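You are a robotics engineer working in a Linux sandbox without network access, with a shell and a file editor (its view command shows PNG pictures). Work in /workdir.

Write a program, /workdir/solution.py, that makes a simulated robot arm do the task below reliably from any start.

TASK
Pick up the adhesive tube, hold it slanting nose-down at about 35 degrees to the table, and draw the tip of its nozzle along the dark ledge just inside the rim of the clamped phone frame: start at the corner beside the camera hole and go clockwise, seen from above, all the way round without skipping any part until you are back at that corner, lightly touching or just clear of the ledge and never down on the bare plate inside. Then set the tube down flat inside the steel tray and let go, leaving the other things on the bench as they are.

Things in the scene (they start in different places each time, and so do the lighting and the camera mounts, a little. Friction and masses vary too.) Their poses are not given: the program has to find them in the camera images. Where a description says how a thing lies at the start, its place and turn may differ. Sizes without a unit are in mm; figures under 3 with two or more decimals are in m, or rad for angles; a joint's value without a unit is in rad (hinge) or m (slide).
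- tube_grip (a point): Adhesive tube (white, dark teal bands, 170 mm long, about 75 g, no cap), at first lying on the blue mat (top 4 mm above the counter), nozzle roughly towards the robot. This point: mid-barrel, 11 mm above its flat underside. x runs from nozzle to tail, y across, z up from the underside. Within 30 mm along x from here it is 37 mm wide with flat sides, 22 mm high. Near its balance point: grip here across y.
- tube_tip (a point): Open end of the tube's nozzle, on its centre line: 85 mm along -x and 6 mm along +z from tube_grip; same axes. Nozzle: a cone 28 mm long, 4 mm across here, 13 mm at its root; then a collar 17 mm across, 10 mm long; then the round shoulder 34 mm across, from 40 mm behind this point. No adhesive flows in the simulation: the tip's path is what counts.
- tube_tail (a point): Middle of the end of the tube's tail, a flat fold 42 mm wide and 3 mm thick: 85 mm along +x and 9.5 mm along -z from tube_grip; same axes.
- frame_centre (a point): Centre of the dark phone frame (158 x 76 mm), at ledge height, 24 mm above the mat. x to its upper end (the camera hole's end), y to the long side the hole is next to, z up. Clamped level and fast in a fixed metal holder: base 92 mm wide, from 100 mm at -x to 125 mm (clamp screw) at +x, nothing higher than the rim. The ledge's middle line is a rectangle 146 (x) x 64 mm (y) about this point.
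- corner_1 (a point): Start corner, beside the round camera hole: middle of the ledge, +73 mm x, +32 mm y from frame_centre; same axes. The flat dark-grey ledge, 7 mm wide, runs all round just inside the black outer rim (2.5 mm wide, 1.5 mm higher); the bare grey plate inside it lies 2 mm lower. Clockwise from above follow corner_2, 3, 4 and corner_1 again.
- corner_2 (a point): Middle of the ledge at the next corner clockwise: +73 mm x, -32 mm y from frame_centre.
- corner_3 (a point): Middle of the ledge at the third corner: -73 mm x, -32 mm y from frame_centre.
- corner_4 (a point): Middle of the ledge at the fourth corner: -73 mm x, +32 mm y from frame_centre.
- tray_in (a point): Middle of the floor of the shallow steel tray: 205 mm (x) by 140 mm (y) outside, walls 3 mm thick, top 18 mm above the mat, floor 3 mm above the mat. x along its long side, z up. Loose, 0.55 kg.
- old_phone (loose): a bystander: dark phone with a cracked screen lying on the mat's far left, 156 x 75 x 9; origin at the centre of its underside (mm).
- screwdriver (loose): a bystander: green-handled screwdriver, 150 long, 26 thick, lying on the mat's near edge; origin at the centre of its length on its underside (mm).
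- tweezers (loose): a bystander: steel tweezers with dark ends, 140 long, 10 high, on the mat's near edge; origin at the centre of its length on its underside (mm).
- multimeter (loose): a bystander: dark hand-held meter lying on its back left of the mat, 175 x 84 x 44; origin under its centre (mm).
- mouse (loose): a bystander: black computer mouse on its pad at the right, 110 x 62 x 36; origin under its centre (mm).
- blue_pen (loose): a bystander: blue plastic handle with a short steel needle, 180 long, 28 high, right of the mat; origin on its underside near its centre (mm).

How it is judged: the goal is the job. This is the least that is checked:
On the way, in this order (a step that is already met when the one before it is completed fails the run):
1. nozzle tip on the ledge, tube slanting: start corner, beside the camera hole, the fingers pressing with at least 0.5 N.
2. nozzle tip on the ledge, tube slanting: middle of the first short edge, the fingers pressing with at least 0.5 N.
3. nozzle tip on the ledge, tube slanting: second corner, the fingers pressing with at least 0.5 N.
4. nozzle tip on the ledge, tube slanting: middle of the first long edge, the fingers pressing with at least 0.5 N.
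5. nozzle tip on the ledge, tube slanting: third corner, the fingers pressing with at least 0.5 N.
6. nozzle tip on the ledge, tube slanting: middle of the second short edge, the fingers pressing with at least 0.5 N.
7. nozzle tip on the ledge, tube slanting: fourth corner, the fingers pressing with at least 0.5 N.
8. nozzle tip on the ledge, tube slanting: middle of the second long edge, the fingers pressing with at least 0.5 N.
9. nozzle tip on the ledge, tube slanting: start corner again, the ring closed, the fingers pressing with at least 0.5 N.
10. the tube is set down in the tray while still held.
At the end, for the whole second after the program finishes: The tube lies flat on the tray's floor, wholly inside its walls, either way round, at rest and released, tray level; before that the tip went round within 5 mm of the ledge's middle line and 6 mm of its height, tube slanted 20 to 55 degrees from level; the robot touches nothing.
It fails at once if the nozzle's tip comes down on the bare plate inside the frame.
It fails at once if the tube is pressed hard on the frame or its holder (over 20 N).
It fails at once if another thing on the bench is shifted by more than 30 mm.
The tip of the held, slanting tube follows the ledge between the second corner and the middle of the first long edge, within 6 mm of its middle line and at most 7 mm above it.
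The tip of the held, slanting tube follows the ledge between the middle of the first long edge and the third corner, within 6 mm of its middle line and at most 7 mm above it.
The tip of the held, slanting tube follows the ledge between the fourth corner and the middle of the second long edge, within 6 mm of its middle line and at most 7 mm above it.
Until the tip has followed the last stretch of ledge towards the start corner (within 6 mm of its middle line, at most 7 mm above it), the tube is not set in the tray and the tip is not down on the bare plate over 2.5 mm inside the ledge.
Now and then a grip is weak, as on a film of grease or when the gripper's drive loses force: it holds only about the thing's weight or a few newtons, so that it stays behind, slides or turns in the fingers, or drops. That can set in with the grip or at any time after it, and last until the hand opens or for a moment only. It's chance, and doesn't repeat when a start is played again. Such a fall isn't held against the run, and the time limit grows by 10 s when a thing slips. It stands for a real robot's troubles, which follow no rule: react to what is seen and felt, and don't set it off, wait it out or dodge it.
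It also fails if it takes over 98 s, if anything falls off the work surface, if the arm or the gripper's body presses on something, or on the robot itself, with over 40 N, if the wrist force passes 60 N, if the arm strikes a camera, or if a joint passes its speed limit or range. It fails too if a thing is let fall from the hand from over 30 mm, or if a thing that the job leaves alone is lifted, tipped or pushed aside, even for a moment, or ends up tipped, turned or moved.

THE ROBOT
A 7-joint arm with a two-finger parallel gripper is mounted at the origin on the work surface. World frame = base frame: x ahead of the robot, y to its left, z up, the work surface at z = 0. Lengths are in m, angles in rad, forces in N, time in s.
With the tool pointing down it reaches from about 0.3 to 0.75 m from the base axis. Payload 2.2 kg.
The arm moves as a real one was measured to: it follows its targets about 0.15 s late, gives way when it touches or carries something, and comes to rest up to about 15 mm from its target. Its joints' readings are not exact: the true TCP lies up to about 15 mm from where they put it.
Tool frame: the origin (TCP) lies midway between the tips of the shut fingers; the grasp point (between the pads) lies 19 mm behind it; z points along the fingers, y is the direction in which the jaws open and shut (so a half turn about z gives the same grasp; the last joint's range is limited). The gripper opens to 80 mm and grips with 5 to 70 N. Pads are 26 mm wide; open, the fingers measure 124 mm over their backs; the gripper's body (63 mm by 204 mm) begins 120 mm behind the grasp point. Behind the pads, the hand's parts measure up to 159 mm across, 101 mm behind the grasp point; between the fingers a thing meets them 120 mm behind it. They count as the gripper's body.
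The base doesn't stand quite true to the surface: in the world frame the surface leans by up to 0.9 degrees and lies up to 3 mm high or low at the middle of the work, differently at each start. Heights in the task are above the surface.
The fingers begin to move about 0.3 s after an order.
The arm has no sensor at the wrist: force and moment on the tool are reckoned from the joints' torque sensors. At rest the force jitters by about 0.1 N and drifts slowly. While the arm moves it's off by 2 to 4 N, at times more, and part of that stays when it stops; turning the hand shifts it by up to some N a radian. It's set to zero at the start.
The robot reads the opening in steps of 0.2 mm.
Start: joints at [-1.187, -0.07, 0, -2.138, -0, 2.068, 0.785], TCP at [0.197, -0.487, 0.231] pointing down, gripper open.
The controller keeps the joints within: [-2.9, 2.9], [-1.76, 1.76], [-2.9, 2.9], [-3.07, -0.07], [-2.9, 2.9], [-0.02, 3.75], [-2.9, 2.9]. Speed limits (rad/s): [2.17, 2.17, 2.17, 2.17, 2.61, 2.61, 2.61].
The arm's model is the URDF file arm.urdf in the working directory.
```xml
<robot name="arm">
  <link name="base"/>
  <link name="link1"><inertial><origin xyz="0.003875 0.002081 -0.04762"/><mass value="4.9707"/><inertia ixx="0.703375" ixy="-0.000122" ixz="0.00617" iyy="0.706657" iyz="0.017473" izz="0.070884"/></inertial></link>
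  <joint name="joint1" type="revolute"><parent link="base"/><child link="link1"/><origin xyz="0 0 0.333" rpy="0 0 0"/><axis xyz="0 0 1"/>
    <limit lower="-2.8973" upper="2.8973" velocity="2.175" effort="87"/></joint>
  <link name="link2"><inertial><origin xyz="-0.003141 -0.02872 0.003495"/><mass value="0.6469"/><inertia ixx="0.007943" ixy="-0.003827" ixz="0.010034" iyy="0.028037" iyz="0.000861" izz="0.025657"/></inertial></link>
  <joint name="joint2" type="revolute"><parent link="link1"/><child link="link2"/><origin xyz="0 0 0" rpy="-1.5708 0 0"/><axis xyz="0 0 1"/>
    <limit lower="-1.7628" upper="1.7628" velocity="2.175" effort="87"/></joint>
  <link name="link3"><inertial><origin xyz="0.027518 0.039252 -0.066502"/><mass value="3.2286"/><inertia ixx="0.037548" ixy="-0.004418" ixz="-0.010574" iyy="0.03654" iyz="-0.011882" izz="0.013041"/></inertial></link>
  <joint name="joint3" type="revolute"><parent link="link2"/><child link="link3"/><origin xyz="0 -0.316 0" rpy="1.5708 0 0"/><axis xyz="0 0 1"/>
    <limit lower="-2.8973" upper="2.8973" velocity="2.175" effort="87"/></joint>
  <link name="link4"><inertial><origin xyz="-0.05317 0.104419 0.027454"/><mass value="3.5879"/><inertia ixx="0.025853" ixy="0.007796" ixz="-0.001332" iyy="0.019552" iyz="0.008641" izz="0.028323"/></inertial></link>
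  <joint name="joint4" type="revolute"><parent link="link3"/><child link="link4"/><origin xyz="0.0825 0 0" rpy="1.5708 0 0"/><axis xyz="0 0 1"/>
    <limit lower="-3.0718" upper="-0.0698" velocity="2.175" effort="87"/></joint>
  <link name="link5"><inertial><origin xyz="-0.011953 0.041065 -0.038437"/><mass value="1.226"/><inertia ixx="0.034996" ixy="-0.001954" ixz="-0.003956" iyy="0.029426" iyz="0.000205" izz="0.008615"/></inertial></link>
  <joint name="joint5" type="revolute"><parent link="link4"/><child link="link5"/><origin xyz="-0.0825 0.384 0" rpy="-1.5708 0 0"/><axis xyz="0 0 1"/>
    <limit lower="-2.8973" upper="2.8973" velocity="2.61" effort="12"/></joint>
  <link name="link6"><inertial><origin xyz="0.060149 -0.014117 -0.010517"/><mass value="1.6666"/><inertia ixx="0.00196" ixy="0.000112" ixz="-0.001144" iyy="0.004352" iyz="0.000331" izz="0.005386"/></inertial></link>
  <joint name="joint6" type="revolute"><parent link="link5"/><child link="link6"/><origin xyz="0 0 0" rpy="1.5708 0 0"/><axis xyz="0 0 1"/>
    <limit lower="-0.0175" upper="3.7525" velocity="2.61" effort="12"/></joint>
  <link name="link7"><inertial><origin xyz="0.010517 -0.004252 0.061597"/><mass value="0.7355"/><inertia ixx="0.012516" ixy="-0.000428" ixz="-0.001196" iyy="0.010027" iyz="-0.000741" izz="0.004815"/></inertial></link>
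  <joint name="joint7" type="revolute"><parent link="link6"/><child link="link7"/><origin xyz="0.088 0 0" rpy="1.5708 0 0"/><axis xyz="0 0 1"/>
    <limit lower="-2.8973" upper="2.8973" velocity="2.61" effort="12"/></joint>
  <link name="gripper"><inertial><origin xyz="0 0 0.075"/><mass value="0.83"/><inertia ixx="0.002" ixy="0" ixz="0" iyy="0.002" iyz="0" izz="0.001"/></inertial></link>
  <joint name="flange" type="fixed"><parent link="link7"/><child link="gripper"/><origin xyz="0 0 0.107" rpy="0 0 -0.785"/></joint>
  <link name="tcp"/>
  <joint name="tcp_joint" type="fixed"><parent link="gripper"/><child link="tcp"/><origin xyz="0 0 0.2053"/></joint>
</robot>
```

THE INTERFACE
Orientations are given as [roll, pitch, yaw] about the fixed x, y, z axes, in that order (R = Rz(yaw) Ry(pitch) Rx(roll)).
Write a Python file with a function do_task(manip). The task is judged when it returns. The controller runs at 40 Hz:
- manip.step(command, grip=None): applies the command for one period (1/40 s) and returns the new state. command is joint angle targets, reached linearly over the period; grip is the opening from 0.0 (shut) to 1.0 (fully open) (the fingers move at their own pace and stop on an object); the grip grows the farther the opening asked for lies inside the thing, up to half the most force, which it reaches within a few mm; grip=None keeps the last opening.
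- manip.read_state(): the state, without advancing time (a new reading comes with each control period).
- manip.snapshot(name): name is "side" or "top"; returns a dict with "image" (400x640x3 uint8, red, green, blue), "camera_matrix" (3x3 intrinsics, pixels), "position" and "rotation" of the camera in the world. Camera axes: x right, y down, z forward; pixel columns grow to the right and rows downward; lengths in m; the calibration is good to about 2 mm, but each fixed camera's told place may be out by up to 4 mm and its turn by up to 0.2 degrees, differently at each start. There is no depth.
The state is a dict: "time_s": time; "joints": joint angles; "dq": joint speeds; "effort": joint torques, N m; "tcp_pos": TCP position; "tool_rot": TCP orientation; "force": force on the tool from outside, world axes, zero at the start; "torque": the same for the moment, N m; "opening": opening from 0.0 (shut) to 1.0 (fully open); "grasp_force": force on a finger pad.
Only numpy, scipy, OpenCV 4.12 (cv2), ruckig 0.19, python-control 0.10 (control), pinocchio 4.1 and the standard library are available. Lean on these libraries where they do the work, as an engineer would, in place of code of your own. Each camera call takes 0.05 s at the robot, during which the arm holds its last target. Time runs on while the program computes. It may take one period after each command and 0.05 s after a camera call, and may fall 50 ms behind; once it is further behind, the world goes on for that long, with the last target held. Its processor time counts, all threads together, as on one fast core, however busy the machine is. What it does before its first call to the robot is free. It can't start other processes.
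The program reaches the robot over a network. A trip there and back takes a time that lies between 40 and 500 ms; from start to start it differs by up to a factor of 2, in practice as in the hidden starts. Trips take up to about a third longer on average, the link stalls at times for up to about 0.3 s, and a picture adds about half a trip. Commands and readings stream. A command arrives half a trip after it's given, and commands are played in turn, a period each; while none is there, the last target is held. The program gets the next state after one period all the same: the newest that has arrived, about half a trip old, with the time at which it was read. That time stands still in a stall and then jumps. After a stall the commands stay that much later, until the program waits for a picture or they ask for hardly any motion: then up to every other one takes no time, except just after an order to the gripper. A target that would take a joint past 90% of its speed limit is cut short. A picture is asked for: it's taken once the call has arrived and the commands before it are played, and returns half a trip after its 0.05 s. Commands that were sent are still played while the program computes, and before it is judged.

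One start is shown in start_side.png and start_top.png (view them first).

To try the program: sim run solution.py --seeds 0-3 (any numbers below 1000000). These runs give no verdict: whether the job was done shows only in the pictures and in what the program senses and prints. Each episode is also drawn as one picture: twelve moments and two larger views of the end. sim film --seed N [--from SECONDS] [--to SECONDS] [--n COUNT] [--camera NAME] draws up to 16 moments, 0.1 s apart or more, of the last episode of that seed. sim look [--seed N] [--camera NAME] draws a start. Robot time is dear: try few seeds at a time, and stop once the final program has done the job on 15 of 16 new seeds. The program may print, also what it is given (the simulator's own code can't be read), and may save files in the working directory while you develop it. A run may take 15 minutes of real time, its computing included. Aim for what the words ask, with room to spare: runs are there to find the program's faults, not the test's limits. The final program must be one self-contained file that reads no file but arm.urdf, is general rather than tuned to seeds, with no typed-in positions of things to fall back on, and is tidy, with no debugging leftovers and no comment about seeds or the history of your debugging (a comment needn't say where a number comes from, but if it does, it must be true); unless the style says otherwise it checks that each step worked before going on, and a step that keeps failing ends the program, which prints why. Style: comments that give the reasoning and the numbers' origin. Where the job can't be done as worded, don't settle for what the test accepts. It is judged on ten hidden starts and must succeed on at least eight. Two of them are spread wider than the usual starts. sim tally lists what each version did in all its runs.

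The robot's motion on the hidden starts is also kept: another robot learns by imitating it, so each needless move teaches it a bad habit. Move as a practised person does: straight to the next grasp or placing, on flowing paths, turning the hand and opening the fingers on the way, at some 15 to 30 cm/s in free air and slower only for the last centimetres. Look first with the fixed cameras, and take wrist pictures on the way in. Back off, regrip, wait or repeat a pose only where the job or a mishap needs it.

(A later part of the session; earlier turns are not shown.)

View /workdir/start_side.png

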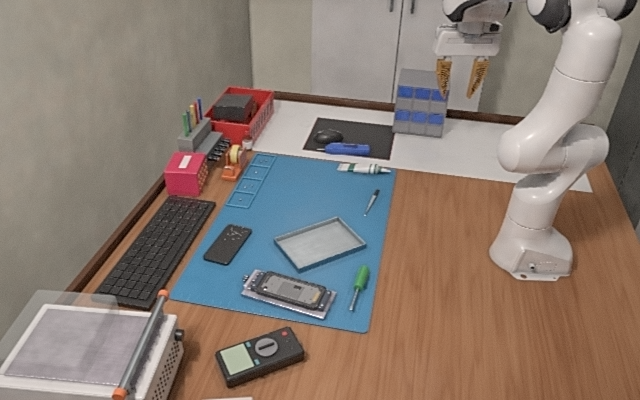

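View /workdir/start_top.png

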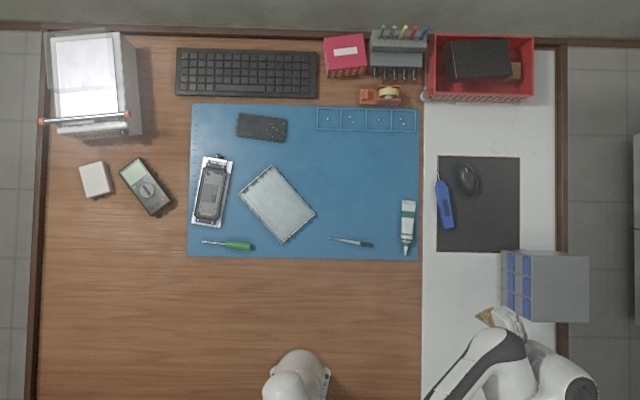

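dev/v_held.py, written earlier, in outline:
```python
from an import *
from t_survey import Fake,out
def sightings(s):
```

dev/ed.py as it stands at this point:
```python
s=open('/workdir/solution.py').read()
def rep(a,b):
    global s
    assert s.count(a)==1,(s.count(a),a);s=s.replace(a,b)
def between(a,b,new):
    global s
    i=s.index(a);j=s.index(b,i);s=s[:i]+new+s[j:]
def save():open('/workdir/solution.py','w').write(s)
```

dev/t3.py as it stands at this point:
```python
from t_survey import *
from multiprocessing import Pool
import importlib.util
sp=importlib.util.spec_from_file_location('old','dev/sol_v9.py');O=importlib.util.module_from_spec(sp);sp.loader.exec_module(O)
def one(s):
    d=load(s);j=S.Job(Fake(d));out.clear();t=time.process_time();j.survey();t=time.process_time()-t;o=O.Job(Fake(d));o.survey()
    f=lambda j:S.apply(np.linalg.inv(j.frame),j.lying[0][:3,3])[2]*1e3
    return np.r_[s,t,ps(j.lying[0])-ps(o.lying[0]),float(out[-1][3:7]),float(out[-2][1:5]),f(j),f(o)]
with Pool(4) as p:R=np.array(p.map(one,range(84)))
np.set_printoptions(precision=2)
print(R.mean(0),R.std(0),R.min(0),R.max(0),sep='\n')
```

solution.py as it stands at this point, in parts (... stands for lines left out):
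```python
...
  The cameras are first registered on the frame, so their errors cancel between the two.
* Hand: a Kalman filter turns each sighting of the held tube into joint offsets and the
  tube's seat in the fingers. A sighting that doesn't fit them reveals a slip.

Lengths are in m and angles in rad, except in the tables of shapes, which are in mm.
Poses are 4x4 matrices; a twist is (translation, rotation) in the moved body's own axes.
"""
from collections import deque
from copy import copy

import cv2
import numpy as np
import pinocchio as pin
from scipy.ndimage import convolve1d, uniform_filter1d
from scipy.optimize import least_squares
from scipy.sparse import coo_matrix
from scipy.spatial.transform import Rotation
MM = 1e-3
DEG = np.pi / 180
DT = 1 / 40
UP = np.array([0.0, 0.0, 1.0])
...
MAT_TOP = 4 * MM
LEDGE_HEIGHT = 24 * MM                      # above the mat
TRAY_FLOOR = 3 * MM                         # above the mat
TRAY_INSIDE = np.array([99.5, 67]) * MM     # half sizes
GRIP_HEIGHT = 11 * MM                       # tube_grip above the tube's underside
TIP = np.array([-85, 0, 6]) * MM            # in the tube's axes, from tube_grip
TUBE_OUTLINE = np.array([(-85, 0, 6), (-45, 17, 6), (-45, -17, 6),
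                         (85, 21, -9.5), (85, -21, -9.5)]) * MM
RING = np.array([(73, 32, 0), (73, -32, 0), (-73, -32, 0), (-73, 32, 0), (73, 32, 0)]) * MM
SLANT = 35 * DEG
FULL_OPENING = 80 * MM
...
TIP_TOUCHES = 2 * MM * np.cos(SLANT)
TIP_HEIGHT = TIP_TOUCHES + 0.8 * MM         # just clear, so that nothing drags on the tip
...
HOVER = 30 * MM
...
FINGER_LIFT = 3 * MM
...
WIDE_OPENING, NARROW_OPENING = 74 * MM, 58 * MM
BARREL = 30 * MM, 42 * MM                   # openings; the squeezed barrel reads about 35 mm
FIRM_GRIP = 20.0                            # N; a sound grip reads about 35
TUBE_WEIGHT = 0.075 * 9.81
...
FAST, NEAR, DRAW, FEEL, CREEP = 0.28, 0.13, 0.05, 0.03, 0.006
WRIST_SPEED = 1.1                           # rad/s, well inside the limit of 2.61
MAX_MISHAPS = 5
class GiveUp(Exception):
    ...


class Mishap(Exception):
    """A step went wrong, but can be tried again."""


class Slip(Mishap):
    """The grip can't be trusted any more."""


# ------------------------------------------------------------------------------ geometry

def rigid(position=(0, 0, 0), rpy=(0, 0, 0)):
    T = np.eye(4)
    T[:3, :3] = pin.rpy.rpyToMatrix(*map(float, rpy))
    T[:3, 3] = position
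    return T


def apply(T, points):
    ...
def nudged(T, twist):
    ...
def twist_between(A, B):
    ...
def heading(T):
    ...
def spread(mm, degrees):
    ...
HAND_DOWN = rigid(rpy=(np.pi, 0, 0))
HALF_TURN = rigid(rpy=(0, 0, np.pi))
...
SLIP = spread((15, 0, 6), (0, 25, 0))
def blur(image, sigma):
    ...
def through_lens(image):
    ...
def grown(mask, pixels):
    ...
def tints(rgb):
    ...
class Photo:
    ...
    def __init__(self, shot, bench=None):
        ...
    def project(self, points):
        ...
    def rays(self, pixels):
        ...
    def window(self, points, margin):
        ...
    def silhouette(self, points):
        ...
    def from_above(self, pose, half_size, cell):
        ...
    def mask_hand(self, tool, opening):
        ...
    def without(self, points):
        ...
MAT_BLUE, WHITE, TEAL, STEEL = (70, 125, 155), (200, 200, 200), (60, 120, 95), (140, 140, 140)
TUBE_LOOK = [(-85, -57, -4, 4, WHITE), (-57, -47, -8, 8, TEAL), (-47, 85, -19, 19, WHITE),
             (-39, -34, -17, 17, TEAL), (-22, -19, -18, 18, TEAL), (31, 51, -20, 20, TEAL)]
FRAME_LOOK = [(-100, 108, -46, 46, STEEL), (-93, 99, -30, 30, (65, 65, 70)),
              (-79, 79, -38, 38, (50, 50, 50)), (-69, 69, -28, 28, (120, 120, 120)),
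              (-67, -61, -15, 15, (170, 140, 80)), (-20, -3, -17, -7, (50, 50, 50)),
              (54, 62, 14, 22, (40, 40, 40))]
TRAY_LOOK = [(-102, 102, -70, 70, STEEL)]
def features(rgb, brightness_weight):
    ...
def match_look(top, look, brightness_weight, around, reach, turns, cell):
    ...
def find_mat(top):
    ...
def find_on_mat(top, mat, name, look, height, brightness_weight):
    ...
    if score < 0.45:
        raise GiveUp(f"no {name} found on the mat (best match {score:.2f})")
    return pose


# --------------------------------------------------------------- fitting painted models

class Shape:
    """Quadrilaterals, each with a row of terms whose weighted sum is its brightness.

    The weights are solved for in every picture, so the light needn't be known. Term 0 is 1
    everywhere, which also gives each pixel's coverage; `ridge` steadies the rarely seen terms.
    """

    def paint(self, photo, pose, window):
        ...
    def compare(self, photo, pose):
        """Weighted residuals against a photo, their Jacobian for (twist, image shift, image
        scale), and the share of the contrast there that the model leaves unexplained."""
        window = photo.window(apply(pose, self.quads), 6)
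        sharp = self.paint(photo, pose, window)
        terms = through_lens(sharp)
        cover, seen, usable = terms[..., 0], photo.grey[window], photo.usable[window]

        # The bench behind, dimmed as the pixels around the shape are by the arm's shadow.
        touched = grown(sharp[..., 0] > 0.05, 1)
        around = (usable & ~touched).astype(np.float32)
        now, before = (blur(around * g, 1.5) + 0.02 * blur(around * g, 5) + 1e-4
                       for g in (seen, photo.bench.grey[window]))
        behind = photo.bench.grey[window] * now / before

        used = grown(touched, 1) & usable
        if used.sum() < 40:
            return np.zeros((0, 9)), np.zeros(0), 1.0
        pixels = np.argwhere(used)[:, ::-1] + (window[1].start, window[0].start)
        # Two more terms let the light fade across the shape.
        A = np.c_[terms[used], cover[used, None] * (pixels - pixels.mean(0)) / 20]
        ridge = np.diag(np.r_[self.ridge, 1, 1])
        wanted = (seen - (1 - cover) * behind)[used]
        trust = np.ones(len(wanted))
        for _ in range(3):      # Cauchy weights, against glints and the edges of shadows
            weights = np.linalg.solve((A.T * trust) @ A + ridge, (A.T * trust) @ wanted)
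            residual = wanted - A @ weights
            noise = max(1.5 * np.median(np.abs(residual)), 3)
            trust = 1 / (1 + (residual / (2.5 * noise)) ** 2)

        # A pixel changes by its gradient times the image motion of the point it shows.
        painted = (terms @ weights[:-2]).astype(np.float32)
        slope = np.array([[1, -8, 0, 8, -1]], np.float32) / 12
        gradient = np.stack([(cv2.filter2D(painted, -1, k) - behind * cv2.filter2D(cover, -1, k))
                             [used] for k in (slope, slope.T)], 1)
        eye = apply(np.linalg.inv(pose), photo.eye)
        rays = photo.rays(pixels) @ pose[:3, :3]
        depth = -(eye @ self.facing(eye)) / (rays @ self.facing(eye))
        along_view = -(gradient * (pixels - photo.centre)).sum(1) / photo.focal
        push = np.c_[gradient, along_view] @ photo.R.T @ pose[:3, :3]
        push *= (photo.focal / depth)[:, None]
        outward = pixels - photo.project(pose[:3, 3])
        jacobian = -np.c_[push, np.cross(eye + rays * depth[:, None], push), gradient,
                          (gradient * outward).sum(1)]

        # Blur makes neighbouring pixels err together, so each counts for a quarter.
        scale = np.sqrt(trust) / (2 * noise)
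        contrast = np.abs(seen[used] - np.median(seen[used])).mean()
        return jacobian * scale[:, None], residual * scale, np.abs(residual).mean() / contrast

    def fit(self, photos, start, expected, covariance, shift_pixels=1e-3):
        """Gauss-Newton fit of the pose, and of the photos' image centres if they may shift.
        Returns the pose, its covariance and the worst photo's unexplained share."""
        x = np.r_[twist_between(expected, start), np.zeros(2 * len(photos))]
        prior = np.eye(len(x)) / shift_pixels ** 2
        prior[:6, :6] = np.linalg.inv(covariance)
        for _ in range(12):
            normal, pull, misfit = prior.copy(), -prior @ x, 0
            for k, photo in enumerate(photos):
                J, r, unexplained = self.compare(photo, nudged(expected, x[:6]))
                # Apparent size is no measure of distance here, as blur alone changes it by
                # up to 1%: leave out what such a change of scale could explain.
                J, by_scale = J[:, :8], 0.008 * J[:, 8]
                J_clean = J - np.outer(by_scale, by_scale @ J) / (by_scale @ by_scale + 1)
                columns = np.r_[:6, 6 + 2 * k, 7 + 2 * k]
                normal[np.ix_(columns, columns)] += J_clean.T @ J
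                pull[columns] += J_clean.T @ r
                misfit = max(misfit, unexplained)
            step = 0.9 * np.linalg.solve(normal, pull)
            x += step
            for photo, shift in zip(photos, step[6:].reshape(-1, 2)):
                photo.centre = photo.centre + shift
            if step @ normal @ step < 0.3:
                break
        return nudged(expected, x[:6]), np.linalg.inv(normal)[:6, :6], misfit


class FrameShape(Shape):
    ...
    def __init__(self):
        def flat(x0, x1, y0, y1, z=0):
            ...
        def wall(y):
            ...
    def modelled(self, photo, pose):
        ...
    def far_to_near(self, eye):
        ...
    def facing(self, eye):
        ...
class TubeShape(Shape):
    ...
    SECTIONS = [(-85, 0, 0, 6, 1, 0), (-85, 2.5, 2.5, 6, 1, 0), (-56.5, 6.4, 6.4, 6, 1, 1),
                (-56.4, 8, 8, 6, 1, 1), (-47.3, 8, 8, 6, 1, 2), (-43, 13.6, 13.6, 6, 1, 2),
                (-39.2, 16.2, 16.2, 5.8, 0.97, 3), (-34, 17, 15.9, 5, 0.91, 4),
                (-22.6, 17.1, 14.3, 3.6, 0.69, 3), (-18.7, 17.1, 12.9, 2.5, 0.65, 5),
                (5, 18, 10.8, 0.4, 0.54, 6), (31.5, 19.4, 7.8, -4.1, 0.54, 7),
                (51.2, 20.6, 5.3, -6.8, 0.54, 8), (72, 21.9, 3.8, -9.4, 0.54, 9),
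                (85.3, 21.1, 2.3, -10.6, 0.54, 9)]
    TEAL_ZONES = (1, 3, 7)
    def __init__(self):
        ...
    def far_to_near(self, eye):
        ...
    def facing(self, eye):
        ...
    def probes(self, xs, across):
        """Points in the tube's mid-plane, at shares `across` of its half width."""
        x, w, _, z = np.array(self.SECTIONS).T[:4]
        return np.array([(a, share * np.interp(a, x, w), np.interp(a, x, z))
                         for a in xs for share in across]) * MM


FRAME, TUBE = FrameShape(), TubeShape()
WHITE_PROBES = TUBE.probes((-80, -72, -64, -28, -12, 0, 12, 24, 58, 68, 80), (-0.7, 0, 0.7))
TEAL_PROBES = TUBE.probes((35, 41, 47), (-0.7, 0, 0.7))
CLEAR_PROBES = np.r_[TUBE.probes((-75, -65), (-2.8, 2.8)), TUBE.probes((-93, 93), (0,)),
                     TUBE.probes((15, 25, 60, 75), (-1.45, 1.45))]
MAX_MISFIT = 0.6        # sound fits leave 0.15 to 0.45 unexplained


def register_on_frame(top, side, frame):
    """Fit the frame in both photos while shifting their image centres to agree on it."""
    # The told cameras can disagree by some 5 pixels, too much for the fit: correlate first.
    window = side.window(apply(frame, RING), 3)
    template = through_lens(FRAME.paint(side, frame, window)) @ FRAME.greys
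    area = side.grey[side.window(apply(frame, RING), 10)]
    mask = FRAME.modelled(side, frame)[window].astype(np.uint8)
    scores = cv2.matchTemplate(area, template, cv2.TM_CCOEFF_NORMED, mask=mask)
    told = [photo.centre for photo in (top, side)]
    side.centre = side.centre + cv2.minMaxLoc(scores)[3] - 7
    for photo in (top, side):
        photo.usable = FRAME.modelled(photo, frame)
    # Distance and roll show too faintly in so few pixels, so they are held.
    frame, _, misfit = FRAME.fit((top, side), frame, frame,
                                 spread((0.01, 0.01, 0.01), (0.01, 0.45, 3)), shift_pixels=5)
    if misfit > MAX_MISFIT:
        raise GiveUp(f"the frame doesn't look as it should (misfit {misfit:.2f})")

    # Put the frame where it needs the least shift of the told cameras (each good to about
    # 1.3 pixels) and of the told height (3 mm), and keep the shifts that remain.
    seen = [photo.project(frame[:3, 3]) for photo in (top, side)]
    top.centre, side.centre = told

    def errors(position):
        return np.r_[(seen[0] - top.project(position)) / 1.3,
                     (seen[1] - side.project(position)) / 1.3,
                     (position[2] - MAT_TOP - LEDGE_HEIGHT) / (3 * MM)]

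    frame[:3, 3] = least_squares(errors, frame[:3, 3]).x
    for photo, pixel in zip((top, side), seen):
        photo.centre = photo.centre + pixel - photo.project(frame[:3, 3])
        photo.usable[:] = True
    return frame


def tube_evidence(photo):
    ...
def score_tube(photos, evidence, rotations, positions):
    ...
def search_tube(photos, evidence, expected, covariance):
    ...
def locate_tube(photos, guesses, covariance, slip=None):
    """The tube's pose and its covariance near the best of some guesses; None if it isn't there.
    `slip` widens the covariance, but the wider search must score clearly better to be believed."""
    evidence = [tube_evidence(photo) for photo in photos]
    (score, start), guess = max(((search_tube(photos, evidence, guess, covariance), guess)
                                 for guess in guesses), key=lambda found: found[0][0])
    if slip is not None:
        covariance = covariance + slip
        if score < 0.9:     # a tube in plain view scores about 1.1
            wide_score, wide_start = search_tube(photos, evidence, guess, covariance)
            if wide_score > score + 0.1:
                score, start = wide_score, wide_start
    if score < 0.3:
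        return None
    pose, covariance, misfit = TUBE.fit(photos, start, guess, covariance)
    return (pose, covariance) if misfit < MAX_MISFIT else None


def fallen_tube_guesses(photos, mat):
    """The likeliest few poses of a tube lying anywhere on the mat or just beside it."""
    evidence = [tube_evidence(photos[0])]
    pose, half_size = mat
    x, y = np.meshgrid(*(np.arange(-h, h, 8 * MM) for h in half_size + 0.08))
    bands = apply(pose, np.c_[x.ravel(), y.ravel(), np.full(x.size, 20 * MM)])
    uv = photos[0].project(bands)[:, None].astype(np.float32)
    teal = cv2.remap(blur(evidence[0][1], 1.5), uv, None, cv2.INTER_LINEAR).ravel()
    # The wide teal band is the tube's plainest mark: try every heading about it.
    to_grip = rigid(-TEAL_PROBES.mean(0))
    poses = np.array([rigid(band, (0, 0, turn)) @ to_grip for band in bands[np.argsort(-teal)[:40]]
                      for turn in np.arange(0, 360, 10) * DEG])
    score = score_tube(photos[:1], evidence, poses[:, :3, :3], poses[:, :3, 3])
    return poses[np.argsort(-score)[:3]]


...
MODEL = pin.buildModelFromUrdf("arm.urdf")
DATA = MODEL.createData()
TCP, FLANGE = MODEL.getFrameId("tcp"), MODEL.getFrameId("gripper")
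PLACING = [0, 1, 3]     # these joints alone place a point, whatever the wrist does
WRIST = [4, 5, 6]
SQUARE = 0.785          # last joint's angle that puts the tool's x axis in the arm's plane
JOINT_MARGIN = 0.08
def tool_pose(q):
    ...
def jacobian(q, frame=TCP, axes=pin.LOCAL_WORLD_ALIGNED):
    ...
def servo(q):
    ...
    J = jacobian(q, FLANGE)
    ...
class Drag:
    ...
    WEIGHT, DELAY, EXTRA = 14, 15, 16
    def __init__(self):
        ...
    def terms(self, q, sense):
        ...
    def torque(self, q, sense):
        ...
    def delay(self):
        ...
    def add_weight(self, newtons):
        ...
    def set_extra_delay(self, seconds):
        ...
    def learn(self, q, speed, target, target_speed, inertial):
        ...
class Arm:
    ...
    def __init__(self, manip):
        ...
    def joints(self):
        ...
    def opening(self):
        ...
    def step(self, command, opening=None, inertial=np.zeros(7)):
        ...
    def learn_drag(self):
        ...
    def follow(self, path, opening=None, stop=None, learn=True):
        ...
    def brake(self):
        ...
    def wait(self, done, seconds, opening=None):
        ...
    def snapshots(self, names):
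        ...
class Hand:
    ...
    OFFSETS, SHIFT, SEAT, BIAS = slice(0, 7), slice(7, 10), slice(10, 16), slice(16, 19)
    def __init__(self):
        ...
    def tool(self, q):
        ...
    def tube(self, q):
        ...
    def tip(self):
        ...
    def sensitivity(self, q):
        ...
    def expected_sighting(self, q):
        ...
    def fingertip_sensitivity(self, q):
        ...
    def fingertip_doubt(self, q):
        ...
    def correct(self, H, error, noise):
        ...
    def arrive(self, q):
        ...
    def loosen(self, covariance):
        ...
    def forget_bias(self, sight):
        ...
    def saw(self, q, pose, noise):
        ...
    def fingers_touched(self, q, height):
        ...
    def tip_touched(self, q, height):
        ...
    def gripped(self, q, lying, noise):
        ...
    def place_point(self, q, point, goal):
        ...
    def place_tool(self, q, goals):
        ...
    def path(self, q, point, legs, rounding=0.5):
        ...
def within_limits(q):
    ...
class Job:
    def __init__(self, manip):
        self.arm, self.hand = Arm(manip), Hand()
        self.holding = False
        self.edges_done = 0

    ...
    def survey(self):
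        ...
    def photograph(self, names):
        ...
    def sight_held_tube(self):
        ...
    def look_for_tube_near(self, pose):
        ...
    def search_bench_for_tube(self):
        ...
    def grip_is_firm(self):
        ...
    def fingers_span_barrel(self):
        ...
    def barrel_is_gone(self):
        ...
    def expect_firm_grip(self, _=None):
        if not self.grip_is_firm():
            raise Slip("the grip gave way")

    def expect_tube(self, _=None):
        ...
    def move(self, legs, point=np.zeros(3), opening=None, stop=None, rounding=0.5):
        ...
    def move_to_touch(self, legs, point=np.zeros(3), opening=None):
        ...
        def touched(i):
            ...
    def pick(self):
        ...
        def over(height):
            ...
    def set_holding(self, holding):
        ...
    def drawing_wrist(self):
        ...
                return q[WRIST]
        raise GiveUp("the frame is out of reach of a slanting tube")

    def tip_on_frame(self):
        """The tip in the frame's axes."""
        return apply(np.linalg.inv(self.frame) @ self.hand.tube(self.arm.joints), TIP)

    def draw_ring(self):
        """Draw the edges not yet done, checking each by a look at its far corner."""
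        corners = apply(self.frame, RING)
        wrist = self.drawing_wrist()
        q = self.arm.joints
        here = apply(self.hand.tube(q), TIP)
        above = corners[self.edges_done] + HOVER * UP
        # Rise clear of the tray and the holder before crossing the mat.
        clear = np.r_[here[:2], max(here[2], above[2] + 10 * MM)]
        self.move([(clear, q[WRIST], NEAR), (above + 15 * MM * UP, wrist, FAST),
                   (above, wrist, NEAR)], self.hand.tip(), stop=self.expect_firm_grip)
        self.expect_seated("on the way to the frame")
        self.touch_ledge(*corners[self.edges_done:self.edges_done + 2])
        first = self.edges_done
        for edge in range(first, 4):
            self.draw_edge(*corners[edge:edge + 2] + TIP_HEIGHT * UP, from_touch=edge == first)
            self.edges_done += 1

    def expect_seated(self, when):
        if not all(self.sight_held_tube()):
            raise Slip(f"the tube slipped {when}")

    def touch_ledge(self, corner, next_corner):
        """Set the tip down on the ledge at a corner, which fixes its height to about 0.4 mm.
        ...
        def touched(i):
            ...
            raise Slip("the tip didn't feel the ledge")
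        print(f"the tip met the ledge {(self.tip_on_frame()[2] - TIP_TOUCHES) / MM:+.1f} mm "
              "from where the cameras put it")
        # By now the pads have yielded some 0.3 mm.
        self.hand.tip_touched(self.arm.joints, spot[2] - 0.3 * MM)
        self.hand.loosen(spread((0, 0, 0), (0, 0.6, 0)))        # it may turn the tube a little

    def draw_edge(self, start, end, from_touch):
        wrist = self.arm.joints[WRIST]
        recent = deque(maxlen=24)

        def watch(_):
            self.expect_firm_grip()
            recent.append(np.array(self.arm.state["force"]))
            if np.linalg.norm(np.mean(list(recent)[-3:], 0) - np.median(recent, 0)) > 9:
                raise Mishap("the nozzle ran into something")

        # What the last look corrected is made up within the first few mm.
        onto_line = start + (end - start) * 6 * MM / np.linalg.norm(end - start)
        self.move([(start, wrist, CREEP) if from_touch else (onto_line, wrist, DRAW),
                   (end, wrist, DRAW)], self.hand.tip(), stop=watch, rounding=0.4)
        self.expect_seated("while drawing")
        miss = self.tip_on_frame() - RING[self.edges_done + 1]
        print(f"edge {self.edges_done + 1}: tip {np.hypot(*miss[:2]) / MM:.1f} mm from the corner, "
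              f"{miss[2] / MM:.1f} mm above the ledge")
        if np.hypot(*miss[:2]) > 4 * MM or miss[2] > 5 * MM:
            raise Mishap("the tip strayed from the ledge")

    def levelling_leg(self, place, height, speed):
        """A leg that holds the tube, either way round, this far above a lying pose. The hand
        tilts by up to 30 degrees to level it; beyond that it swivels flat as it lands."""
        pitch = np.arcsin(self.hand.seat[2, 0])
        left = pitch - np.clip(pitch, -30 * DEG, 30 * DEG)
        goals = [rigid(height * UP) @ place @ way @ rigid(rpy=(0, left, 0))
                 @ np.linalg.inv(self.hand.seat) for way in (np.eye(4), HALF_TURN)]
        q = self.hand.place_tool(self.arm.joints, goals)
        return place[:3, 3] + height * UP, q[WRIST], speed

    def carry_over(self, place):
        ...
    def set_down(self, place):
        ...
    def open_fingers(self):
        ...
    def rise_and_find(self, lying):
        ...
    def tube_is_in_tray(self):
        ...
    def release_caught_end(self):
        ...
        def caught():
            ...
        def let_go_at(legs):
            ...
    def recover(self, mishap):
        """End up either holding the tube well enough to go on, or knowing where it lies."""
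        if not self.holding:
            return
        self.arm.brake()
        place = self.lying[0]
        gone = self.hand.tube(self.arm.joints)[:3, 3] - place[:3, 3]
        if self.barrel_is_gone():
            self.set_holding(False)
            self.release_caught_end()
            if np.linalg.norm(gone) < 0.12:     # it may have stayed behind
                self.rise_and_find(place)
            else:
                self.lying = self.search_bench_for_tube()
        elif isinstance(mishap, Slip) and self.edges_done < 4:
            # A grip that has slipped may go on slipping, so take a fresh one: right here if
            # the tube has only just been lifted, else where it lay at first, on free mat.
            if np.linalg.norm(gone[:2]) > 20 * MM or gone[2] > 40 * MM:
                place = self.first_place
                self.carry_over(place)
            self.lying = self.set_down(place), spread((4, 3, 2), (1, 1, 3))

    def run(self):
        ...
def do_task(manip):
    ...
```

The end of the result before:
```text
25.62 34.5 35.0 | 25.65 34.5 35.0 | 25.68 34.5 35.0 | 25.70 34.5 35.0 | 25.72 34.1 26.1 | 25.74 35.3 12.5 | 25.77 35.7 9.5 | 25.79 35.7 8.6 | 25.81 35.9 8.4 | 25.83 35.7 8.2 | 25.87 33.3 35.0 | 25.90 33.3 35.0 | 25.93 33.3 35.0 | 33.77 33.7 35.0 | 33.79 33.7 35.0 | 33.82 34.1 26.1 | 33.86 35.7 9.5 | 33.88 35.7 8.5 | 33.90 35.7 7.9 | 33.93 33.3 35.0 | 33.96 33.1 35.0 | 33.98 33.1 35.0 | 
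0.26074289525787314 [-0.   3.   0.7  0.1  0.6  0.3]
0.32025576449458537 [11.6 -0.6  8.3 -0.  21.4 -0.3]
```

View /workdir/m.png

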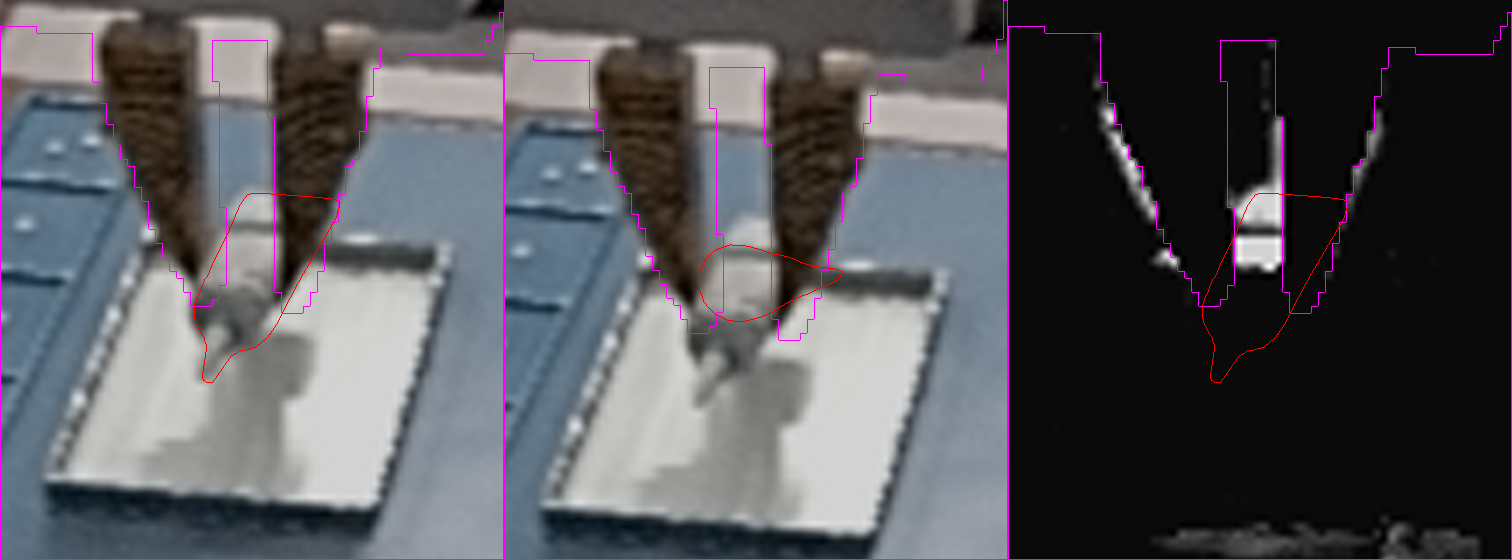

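```bash
cd /workdir && export OMP_NUM_THREADS=1 OPENBLAS_NUM_THREADS=1; cat > dev/t7.py <<'E'
from v_held import *
from multiprocessing import Pool
def one(s):
    L,J=load(s);j,R=sightings(s);res=[]
    # final look in the tray: last lone side picture
    k=[i for i,e in enumerate(L) if e[0]=='snap' and e[2]=='side' and L[i-1][0]!='snap'][-1]
    st=L[k+1][1];h=S.Hand();h.offsets,h.shift,h.seat=R[-1][1][6:9]
    ph=S.Photo(L[k][1],j.bench['side']);ph.mask_hand(h.tool(st['joints']),st['opening']*.08)
    T=J['lying'][0];g=S.rigid((*j.tray[:2,3],j.tray[2,3]+.011),(0,0,S.heading(T)))
    C=S.spread((6,8,1.5),(1,1,5));sc=S.search_tube([ph],[S.tube_evidence(ph)],g,C)[0]
    P,c,m=S.TUBE.fit([ph],g,g,C+S.spread((6,6,0),(0,2,5)))
    neg=[S.TUBE.fit([ph],j.first_place,j.first_place,C)[2]]+[S.TUBE.fit(r[0][-1:],x,x,C)[2] for r in R[:4] for x in(g,j.first_place)]
    ph,e=R[-1];C2=S.spread((3,3,3),(1,1.5,1.5));s2=S.search_tube(ph,[S.tube_evidence(p) for p in ph],e[4],C2)[0];P2,_,m2=S.TUBE.fit(ph,e[4],e[4],C2+S.SLIP)
    return f'{s} final score {sc:.2f} misfit {m:.2f} d{S.twist_between(T,P)[[0,1,5]]*[1e3,1e3,57]} | above {s2:.2f} {m2:.2f} {S.twist_between(e[4],P2)[[0,2,4]]*[1e3,1e3,57]} | neg {np.array(neg)*100}'
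np.set_printoptions(precision=0)
with Pool(4) as p:print(*p.map(one,[8,9,10,11,12,13,14,15,16,17,27,32,45,51]),sep='\n')
E
python3 dev/t7.py
```

```text
8 final score 0.85 misfit 0.21 d[-0.  0. -0.] | above 0.54 0.28 [-1.  0. -1.] | neg [103.  40.  51.  43.  63.  38.  25.  25.  73.]
9 final score 1.28 misfit 0.17 d[ 0. -0. -0.] | above 0.94 0.18 [ 3. -5. -0.] | neg [53. 58. 28. 39. 36. 51. 52. 51. 26.]
10 final score 0.97 misfit 0.19 d[ 0. -0. -0.] | above 0.58 0.24 [ 3. -4. -0.] | neg [70. 35. 20. 41. 23. 40. 80. 39. 74.]
11 final score 1.13 misfit 0.27 d[-0. -1. -1.] | above 0.66 0.34 [-2. -3.  1.] | neg [ 96.  31.  74.  34.  65.  39.  57.  46. 107.]
12 final score 0.00 misfit 0.28 d[2. 1. 1.] | above 0.27 0.26 [-0.  1.  1.] | neg [ 29.  14.  27.  27.  29. 100.  15.  13.  37.]
13 final score 0.99 misfit 0.22 d[ 0. -0. -0.] | above 0.60 0.21 [ 2. -2. -1.] | neg [92. 51. 95. 72. 32. 39. 53. 56. 95.]
14 final score 0.41 misfit 0.22 d[-0.  1. -1.] | above 0.77 0.21 [-0.  2. -1.] | neg [54. 19. 57. 20. 57. 21. 61. 21. 64.]
15 final score 0.22 misfit 0.24 d[ 0. -0. -0.] | above 0.46 0.27 [ 0. -1. -0.] | neg [100.  16.  46.  18.  70.  24.  41.  27.  43.]
16 final score 0.55 misfit 0.23 d[ 0. -0. -1.] | above 0.73 0.29 [2. 1. 0.] | neg [13. 15. 22. 48. 36. 32. 23. 28. 41.]
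17 final score 1.48 misfit 0.18 d[-1. -0.  5.] | above 1.18 0.18 [ 0.  2. -0.] | neg [61. 55. 49. 78. 34. 84. 45. 86. 51.]
27 final score 1.06 misfit 0.22 d[ 0.  0. -0.] | above 0.66 0.29 [-2.  2.  1.] | neg [63. 51. 49. 53. 60. 33. 64. 57. 61.]
32 final score 1.47 misfit 0.19 d[ 0. -0.  0.] | above 1.01 0.16 [-1.  1.  0.] | neg [30. 64. 61. 60. 80. 65. 61. 69. 85.]
45 final score 1.27 misfit 0.18 d[-0. -0.  0.] | above 0.87 0.23 [ 1. -1.  0.] | neg [75. 34. 23. 43. 21. 42. 18. 54. 82.]
51 final score 1.58 misfit 0.16 d[-0. -0.  0.] | above 1.31 0.20 [ 0.  0. -0.] | neg [53. 61. 40. 70. 43. 69. 39. 61. 44.]
```

```bash
cd /workdir && export OMP_NUM_THREADS=1 OPENBLAS_NUM_THREADS=1; cat > dev/t8.py <<'E'
import sys,os,types
os.chdir('/workdir')
src=open('solution.py').read().replace("        return jacobian * scale[:, None], residual * scale, np.abs(residual).mean() / contrast",
"        INFO.append((np.abs(residual).sum()/np.abs(seen-behind)[used].sum(),(np.abs(seen-behind)[used].sum()-np.abs(residual).sum())/1e3,weights[1]/(weights[0]+weights[1])))\n        return jacobian * scale[:, None], residual * scale, np.abs(residual).mean() / contrast")
m=types.ModuleType('solution');m.INFO=[];exec(src,m.__dict__);sys.modules['solution']=m
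from v_held import *
from multiprocessing import Pool
def f(ph,a,b,C):
    S.TUBE.fit(ph,a,b,C);r=np.array(S.INFO[-len(ph):]);return r[:,0].max(),r[:,1].sum(),r[-1,2]
def one(s):
    L,J=load(s);j,R=sightings(s);res=[]
    k=[i for i,e in enumerate(L) if e[0]=='snap' and e[2]=='side' and L[i-1][0]!='snap'][-1]
    st=L[k+1][1];h=S.Hand();h.offsets,h.shift,h.seat=R[-1][1][6:9]
    ph=S.Photo(L[k][1],j.bench['side']);ph.mask_hand(h.tool(st['joints']),st['opening']*.08)
    T=J['lying'][0];g=S.rigid((*j.tray[:2,3],j.tray[2,3]+.011),(0,0,S.heading(T)))
    C=S.spread((6,8,1.5),(1,1,5));fin=f([ph],g,g,C)
    neg=np.array([f([ph],j.first_place,j.first_place,C)]+[f(r[0][-1:],x,x,C) for r in R[:3] for x in(g,j.first_place)])
    ph,e=R[-1];C2=S.spread((3,3,3),(1,1.5,1.5))+S.SLIP;ab=f(ph[-1:],e[4],e[4],C2)
    wr=np.array([f(ph[-1:],S.nudged(e[4],[a*.01,0,0.005,0,b*.37,0]),e[4],C2) for a,b in((1,1),(-1,-1),(1,-1),(-1,1))])
    held=np.array([f(r[0][-2:],r[1][2],r[1][2],C2) for r in R[:-1] if r[1][3][1,1]<1e-3])
    return f'{s} final {np.array(fin)} neg {neg[:,0]} | above {np.array(ab)} wrong {wr[:,0]} {wr[:,1]} | held max {held[:,0].max():.2f}'
np.set_printoptions(precision=2,linewidth=250)
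with Pool(4) as p:print(*p.map(one,[8,9,10,11,12,13,14,15,16,17,27,32,45,51]),sep='\n')
E
python3 dev/t8.py
```

```text
8 final [ 0.28 20.5   0.47] neg [0.56 1.   0.56 0.98 0.4  1.02 0.31] | above [ 0.28 16.54  0.47] wrong [0.76 0.65 0.62 0.54] [3.26 7.09 7.89 6.64] | held max 0.29
9 final [ 0.16 26.97  0.45] neg [0.96 1.01 0.57 0.9  0.55 1.01 0.66] | above [ 0.16 24.68  0.46] wrong [0.74 0.6  0.58 0.54] [4.01 7.22 8.02 5.85] | held max 0.22
10 final [ 0.19 17.68  0.35] neg [0.94 0.58 0.79 0.56 0.87 0.82 0.89] | above [0.23 9.49 0.39] wrong [0.56 0.59 0.46 0.68] [2.71 4.37 5.83 1.62] | held max 0.21
11 final [ 0.28 27.83  0.41] neg [0.84 0.64 0.75 0.8  0.7  0.73 0.66] | above [ 0.36 13.09  0.4 ] wrong [0.65 0.73 0.79 0.43] [ 5.05  3.06  2.34 10.05] | held max 0.35
12 final [ 0.22 22.17  0.28] neg [0.4  0.95 0.39 0.91 0.42 0.42 0.36] | above [ 0.24 11.84  0.32] wrong [0.27 0.41 0.38 0.37] [ 5.35 10.41 10.51  6.87] | held max 0.31
13 final [ 0.24 15.57  0.43] neg [0.96 0.93 0.97 0.89 0.56 0.53 0.59] | above [ 0.21 10.15  0.46] wrong [0.59 0.53 0.51 0.71] [2.62 5.38 5.51 1.48] | held max 0.26
14 final [ 0.33 19.57  0.52] neg [0.94 1.01 0.94 0.95 0.95 0.95 0.94] | above [ 0.21 26.82  0.59] wrong [0.48 0.56 0.56 0.58] [14.27 12.42 11.95  9.22] | held max 0.32
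15 final [ 0.25 39.74  0.46] neg [0.25 0.52 0.61 1.09 0.97 2.05 0.38] | above [ 0.3  21.47  0.44] wrong [0.71 0.5  0.58 0.74] [ 5.66 18.59 14.67  5.2 ] | held max 0.31
16 final [ 0.34 13.36  0.51] neg [0.85 1.17 0.29 0.43 0.44 0.45 0.89] | above [ 0.37 10.32  0.48] wrong [0.83 0.83 0.75 1.16] [ 2.22  2.01  2.86 -1.68] | held max 0.30
17 final [ 0.13 65.71  0.49] neg [1.01 0.86 0.9  0.91 0.85 0.89 0.58] | above [ 0.16 38.9   0.44] wrong [0.94 0.75 0.68 0.62] [ 1.15  8.1   9.16 11.04] | held max 0.20
27 final [ 0.25 22.16  0.39] neg [0.93 0.93 0.87 0.96 0.93 0.98 0.94] | above [ 0.26 13.44  0.48] wrong [0.65 0.6  0.75 0.64] [3.53 5.69 3.08 4.34] | held max 0.35
32 final [ 0.18 47.72  0.44] neg [0.28 1.05 0.67 1.07 0.86 1.07 1.25] | above [ 0.15 32.61  0.43] wrong [0.9  0.64 0.5  0.55] [ 1.5   9.7  12.17 11.83] | held max 0.24
45 final [ 0.18 25.66  0.51] neg [0.83 0.68 0.23 0.68 0.75 0.59 0.55] | above [ 0.22 18.27  0.5 ] wrong [0.75 0.69 0.65 0.72] [3.44 5.14 5.74 3.45] | held max 0.21
51 final [ 0.15 48.84  0.45] neg [0.45 0.95 0.87 0.97 0.61 0.98 0.28] | above [ 0.17 40.37  0.43] wrong [0.76 0.56 0.43 0.6 ] [ 7.24 11.64 16.74 12.82] | held max 0.20
```

```bash
cd /workdir && export OMP_NUM_THREADS=1 OPENBLAS_NUM_THREADS=1; cp solution.py dev/sol_v12.py; cat > dev/e.py <<'E'
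import sys;sys.path.insert(0,'dev')
from ed import *
rep('from collections import deque','from collections import deque, namedtuple')
rep('''class Shape:
''','''# misfit: the share of what the shape adds to a photo that the model leaves unexplained, in
# the worst photo. explained: the rest, summed in grey levels. weights: of the last photo's terms.
Fit = namedtuple("Fit", "pose covariance misfit explained weights")
MAX_MISFIT = 0.6        # sound fits leave 0.15 to 0.45


class Shape:
''')
rep('''MAX_MISFIT = 0.6        # sound fits leave 0.15 to 0.45 unexplained
''','')
rep('''        scale), and the share of the contrast there that the model leaves unexplained."""''',
'''        scale), the summed errors with and without the model, and the terms' weights."""''')
rep('''            return np.zeros((0, 9)), np.zeros(0), 1.0''','''            return np.zeros((0, 9)), np.zeros(0), (1.0, 1.0), np.zeros(len(self.ridge))''')
rep('''        contrast = np.abs(seen[used] - np.median(seen[used])).mean()
        return jacobian * scale[:, None], residual * scale, np.abs(residual).mean() / contrast
''','''        # What lies behind a fixed part of the bench is unknown: take an even grey.
        blank = np.median(seen[used]) if photo.bench is photo else behind[used]
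        errors = np.abs(residual).sum(), np.abs(seen[used] - blank).sum()
        return jacobian * scale[:, None], residual * scale, errors, weights
''')
rep('''        """Gauss-Newton fit of the pose, and of the photos' image centres if they may shift.
        Returns the pose, its covariance and the worst photo's unexplained share."""''','''        """Gauss-Newton fit of the pose, and of the photos' image centres if they may shift."""''')
rep('''            normal, pull, misfit = prior.copy(), -prior @ x, 0
''','''            normal, pull, misfit, explained = prior.copy(), -prior @ x, 0, 0
''')
rep('''J, r, unexplained = self.compare(''','''J, r, (left, whole), weights = self.compare(''')
rep('''                misfit = max(misfit, unexplained)
''','''                misfit, explained = max(misfit, left / whole), explained + whole - left
''')
rep('''        return nudged(expected, x[:6]), np.linalg.inv(normal)[:6, :6], misfit
''','''        return Fit(nudged(expected, x[:6]), np.linalg.inv(normal)[:6, :6], misfit, explained,
                   weights)
''')
rep('''    frame, _, misfit = FRAME.fit((top, side), frame, frame,
                                 spread((0.01, 0.01, 0.01), (0.01, 0.45, 3)), shift_pixels=5)
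    if misfit > MAX_MISFIT:
        raise GiveUp(f"the frame doesn't look as it should (misfit {misfit:.2f})")
''','''    fit = FRAME.fit((top, side), frame, frame, spread((0.01, 0.01, 0.01), (0.01, 0.45, 3)),
                    shift_pixels=5)
    if fit.misfit > MAX_MISFIT:
        raise GiveUp(f"the frame doesn't look as it should (misfit {fit.misfit:.2f})")
    frame = fit.pose
''')
between('''    if slip is not None:
        covariance = covariance + slip''','def fallen_tube_guesses','''    starts = [(score, start)]
    if score < 0.6:         # in front of a glaring tray, nothing looks newly white
        starts.append((score, guess))
    if slip is not None:
        covariance = covariance + slip
        if score < 0.9:     # a tube in plain view scores about 1.1
            wide = search_tube(photos, evidence, guess, covariance)
            if wide[0] > score + 0.1:
                starts.append(wide)
    score, fit = max(((score, TUBE.fit(photos, start, guess, covariance))
                      for score, start in starts), key=lambda found: found[1].explained)
    # A shadow can fit the outline too, but lacks the bands: 0.3 to 0.6 darker than the white.
    teal, white = np.cumsum(fit.weights[:2])
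    banded = 0 < teal < 0.8 * white
    if fit.misfit < MAX_MISFIT and (score > 0.3 or banded and fit.misfit < 0.4):
        return fit.pose, fit.covariance
    return None


''')
rep('''    `slip` widens the covariance, but the wider search must score clearly better to be believed."""''',
'''    `slip` widens the covariance, but a pose from the wider search must do clearly better."""''')

# a passing loss of force
rep('''    """The grip can't be trusted any more."""
''','''    """The grip can't be trusted any more."""


class Falter(Slip):
    """The grip's force fell, perhaps for a moment only."""
''')
rep('raise Slip("the grip gave way")','raise Falter("the grip gave way")')
rep('''        self.edges_done = 0
''','''        self.on_ledge = False
        self.edges_done = 0
''')
between('    def draw_ring(self):','    def expect_seated','''    def nearest_on_edge(self, ahead=0.0):
        """In the frame's axes, the point of the current edge abreast of the tip, or ahead of it."""
        start, end = RING[self.edges_done:self.edges_done + 2]
        length = np.linalg.norm(end - start)
        way = (self.tip_on_frame() - start) @ (end - start) / length
        return start + (end - start) * np.clip((way + ahead) / length, 0, 1)

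    def tip_is_at(self, spot):
        """Stricter than the 5 mm sideways and 6 mm in height that the job allows."""
        miss = self.tip_on_frame() - spot
        return np.hypot(*miss[:2]) < 4 * MM and miss[2] < 5 * MM

    def draw_ring(self):
        """Draw the edges not yet done, checking each by a look at its far corner."""
        if not self.on_ledge:
            corner, next_corner = apply(self.frame, RING[self.edges_done:self.edges_done + 2])
            self.hover_over(corner)
            self.touch_ledge(corner, next_corner)
            self.on_ledge = True
            self.draw_edge(RING[self.edges_done], CREEP)
        while self.edges_done < 4:
            # What the last look corrected is made up within the first few mm.
            self.draw_edge(self.nearest_on_edge(ahead=6 * MM), DRAW)

    def hover_over(self, corner):
        """Bring the tip above a corner, slanting the tube on the way, and see where it is."""
        wrist = self.drawing_wrist()
        q = self.arm.joints
        here = apply(self.hand.tube(q), TIP)
        above = corner + HOVER * UP
        # Rise clear of the tray and the holder before crossing the mat.
        clear = np.r_[here[:2], max(here[2], above[2] + 10 * MM)]
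        self.move([(clear, q[WRIST], NEAR), (above + 15 * MM * UP, wrist, FAST),
                   (above, wrist, NEAR)], self.hand.tip(), stop=self.expect_firm_grip)
        self.expect_seated("on the way to the frame")

''')
rep('''    def draw_edge(self, start, end, from_touch):
        wrist = self.arm.joints[WRIST]
''','''    def draw_edge(self, first_spot, first_speed):
        """Join the current edge at a spot (in the frame's axes) and follow it to its end."""
        corner = RING[self.edges_done + 1]
        wrist = self.arm.joints[WRIST]
''')
between('''        # What the last look corrected is made up within the first few mm.
        onto_line''','    def levelling_leg','''        self.move([(apply(self.frame, spot + TIP_HEIGHT * UP), wrist, speed)
                   for spot, speed in ((first_spot, first_speed), (corner, DRAW))],
                  self.hand.tip(), stop=watch, rounding=0.4)
        self.expect_seated("while drawing")
        miss = self.tip_on_frame() - corner
        print(f"edge {self.edges_done + 1}: tip {np.hypot(*miss[:2]) / MM:.1f} mm from the corner, "
              f"{miss[2] / MM:.1f} mm above the ledge")
        if not self.tip_is_at(corner):
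            raise Mishap("the tip strayed from the ledge")
        self.edges_done += 1

''')
rep('''        self.arm.brake()
        place = self.lying[0]
''','''        self.arm.brake()
        was_on_ledge, self.on_ledge = self.on_ledge, False
        if isinstance(mishap, Falter) and self.grip_is_firm():
            # The force is back. If the tube has hardly moved meanwhile, carry on from here.
            self.hand.loosen(spread((1, 0, 1), (0, 1.5, 0)))
            if all(self.sight_held_tube()):
                self.on_ledge = was_on_ledge and self.tip_is_at(self.nearest_on_edge())
                return
        place = self.lying[0]
''')
save()
E
python3 dev/e.py; awk 'length>100{print FILENAME":"FNR": "length}' solution.py
cat > dev/t9.py <<'E'
from v_held import *
from multiprocessing import Pool
def one(s):
    L,J=load(s);j,R=sightings(s);res=[]
    k=[i for i,e in enumerate(L) if e[0]=='snap' and e[2]=='side' and L[i-1][0]!='snap'][-1]
    st=L[k+1][1];h=S.Hand();h.offsets,h.shift,h.seat=R[-1][1][6:9]
    ph=S.Photo(L[k][1],j.bench['side']);ph.mask_hand(h.tool(st['joints']),st['opening']*.08)
    T=J['lying'][0];g=S.rigid((*j.tray[:2,3],j.tray[2,3]+.011),(0,0,S.heading(T)))
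    C=S.spread((6,8,1.5),(1,1,5));W=S.spread((6,6,0),(0,2,5))
    d=lambda A,r,i:None if r is None else (S.twist_between(A,r[0])*np.r_[[1e3]*3,[57]*3])[i]
    fin=d(T,S.locate_tube([ph],[g],C,W),[0,1,5])
    neg=[S.locate_tube(p,[x],C,W) is not None for p,x in[([ph],j.first_place)]+[(r[0][-1:],x) for r in R[:3] for x in(g,j.first_place)]]
    C2=S.spread((3,3,3),(1,1.5,1.5));ph,e=R[-1];ab=d(e[4],S.locate_tube(ph[-1:],[e[4]],C2,S.SLIP),[0,2,4])
    held=[d(r[1][2],S.locate_tube(r[0][-2:],[r[1][4]],C2,S.SLIP),[0,2,4]) for r in R[:-1] if r[1][3][1,1]<1e-3]
    slip=[d(r[1][2],S.locate_tube(r[0][-2:],[S.nudged(r[1][2],[.008*a,0,.003,0,.3*b,0])],C2,S.SLIP),[0,2,4]) for r,a,b in zip([r for r in R[:-1] if r[1][3][1,1]<1e-3],(1,-1,1,-1),(1,1,-1,-1))]
    mx=lambda v:[None if x is None else round(float(np.abs(x).max()),1) for x in v]
    return f'{s} final {fin} neg {np.array(neg)*1} above {ab} held {mx(held)} slipped {mx(slip)}'
np.set_printoptions(precision=0,linewidth=250)
with Pool(4) as p:print(*p.map(one,[8,9,10,11,12,13,14,15,16,17,27,32,45,51]),sep='\n')
E
python3 dev/t9.py; python3 dev/t3.py
```

```text
8 final [-0.  0.  0.] neg [0 0 1 0 0 0 1] above [-1.  0. -1.] held [0.7, 0.2, 0.2, 0.2, 0.1, 0.2, 0.0] slipped [0.4, 0.1, 0.3, 0.2]
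9 final [ 0. -0.  0.] neg [0 0 0 0 0 0 1] above [ 3. -6. -0.] held [0.2, 0.2, 0.0, 0.2, 0.2] slipped [0.1, 0.2, 0.0, 7.7]
10 final [ 0. -0.  0.] neg [0 1 0 0 0 0 0] above [ 3. -4. -0.] held [0.1, 0.1, 0.1, 0.1, 0.2] slipped [0.1, 0.2, 0.1, 0.1]
11 final [-0. -0. -1.] neg [0 0 0 0 0 0 1] above [-2. -3.  1.] held [0.3, 0.4, 0.2, 0.1, 0.2] slipped [0.1, 0.4, 0.3, 0.1]
12 final [2. 1. 1.] neg [0 0 0 0 0 0 0] above [-0.  1.  1.] held [0.0, 0.2, 0.3, 0.1, 0.4, 0.0, 0.0, 0.0, 0.0] slipped [None, 0.2, 0.8, 0.2]
13 final [ 0. -0.  0.] neg [0 0 0 0 0 1 0] above [ 2. -2. -1.] held [0.1, 0.0, 0.0, 0.0, 0.0] slipped [0.2, 0.1, 0.1, 8.8]
14 final [-0.  1. -1.] neg [0 0 0 0 0 0 0] above [-0.  3. -1.] held [0.1, 0.1, 0.0, 0.1, 0.1, 0.0] slipped [2.3, 3.5, 0.1, 0.1]
15 final [ 0. -0. -0.] neg [0 0 0 0 0 0 1] above [ 3. -0.  3.] held [0.1, 0.4, 0.0, 0.1, 0.0] slipped [11.9, 0.3, 0.1, 9.9]
16 final [ 0. -0.  0.] neg [0 0 1 0 0 0 0] above [2. 1. 0.] held [0.1, 0.1, 0.0, 0.0, 0.0] slipped [0.0, 0.1, 7.2, 6.6]
17 final [-0.  0. -0.] neg [0 0 0 0 0 0 1] above [ 0.  2. -0.] held [0.0, 0.1, 0.0, 0.1, 0.0] slipped [0.0, 0.1, 0.0, 0.2]
27 final [ 0.  0. -0.] neg [0 0 0 0 0 0 0] above [-2.  2.  1.] held [0.0, 0.0, 0.0, 0.3, 0.1, 0.0] slipped [3.5, 0.0, 0.0, 0.1]
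32 final [-0.  0.  0.] neg [0 0 0 0 0 0 1] above [-1.  1.  0.] held [0.2, 0.0, 0.0, 0.0, 0.1, 0.1] slipped [0.1, 0.0, 0.1, 1.5]
45 final [-0.  0.  0.] neg [0 0 1 0 0 0 1] above [ 1. -1.  0.] held [0.1, 0.3, 0.0, 0.0, 0.0] slipped [9.6, 4.6, 0.1, 0.2]
51 final [-0.  0. -0.] neg [0 0 0 0 1 0 1] above [ 0. -0. -1.] held [0.1, 0.1, 1.7, 0.0, 0.0, 0.0, 0.0] slipped [0.1, 0.0, 2.1, 0.0]
[ 41.5    0.97   0.     0.01   0.02  -0.    -0.    -0.     0.23   1.18 -12.89 -12.9 ]
[24.25  0.09  0.03  0.06  0.08  0.03  0.02  0.01  0.06  0.08  0.84  0.84]
[  0.     0.65  -0.06  -0.24  -0.38  -0.14  -0.07  -0.04   0.13   0.88 -15.05 -15.16]
[ 83.     1.11   0.13   0.24   0.4    0.08   0.06   0.05   0.42   1.35 -11.37 -11.34]
```

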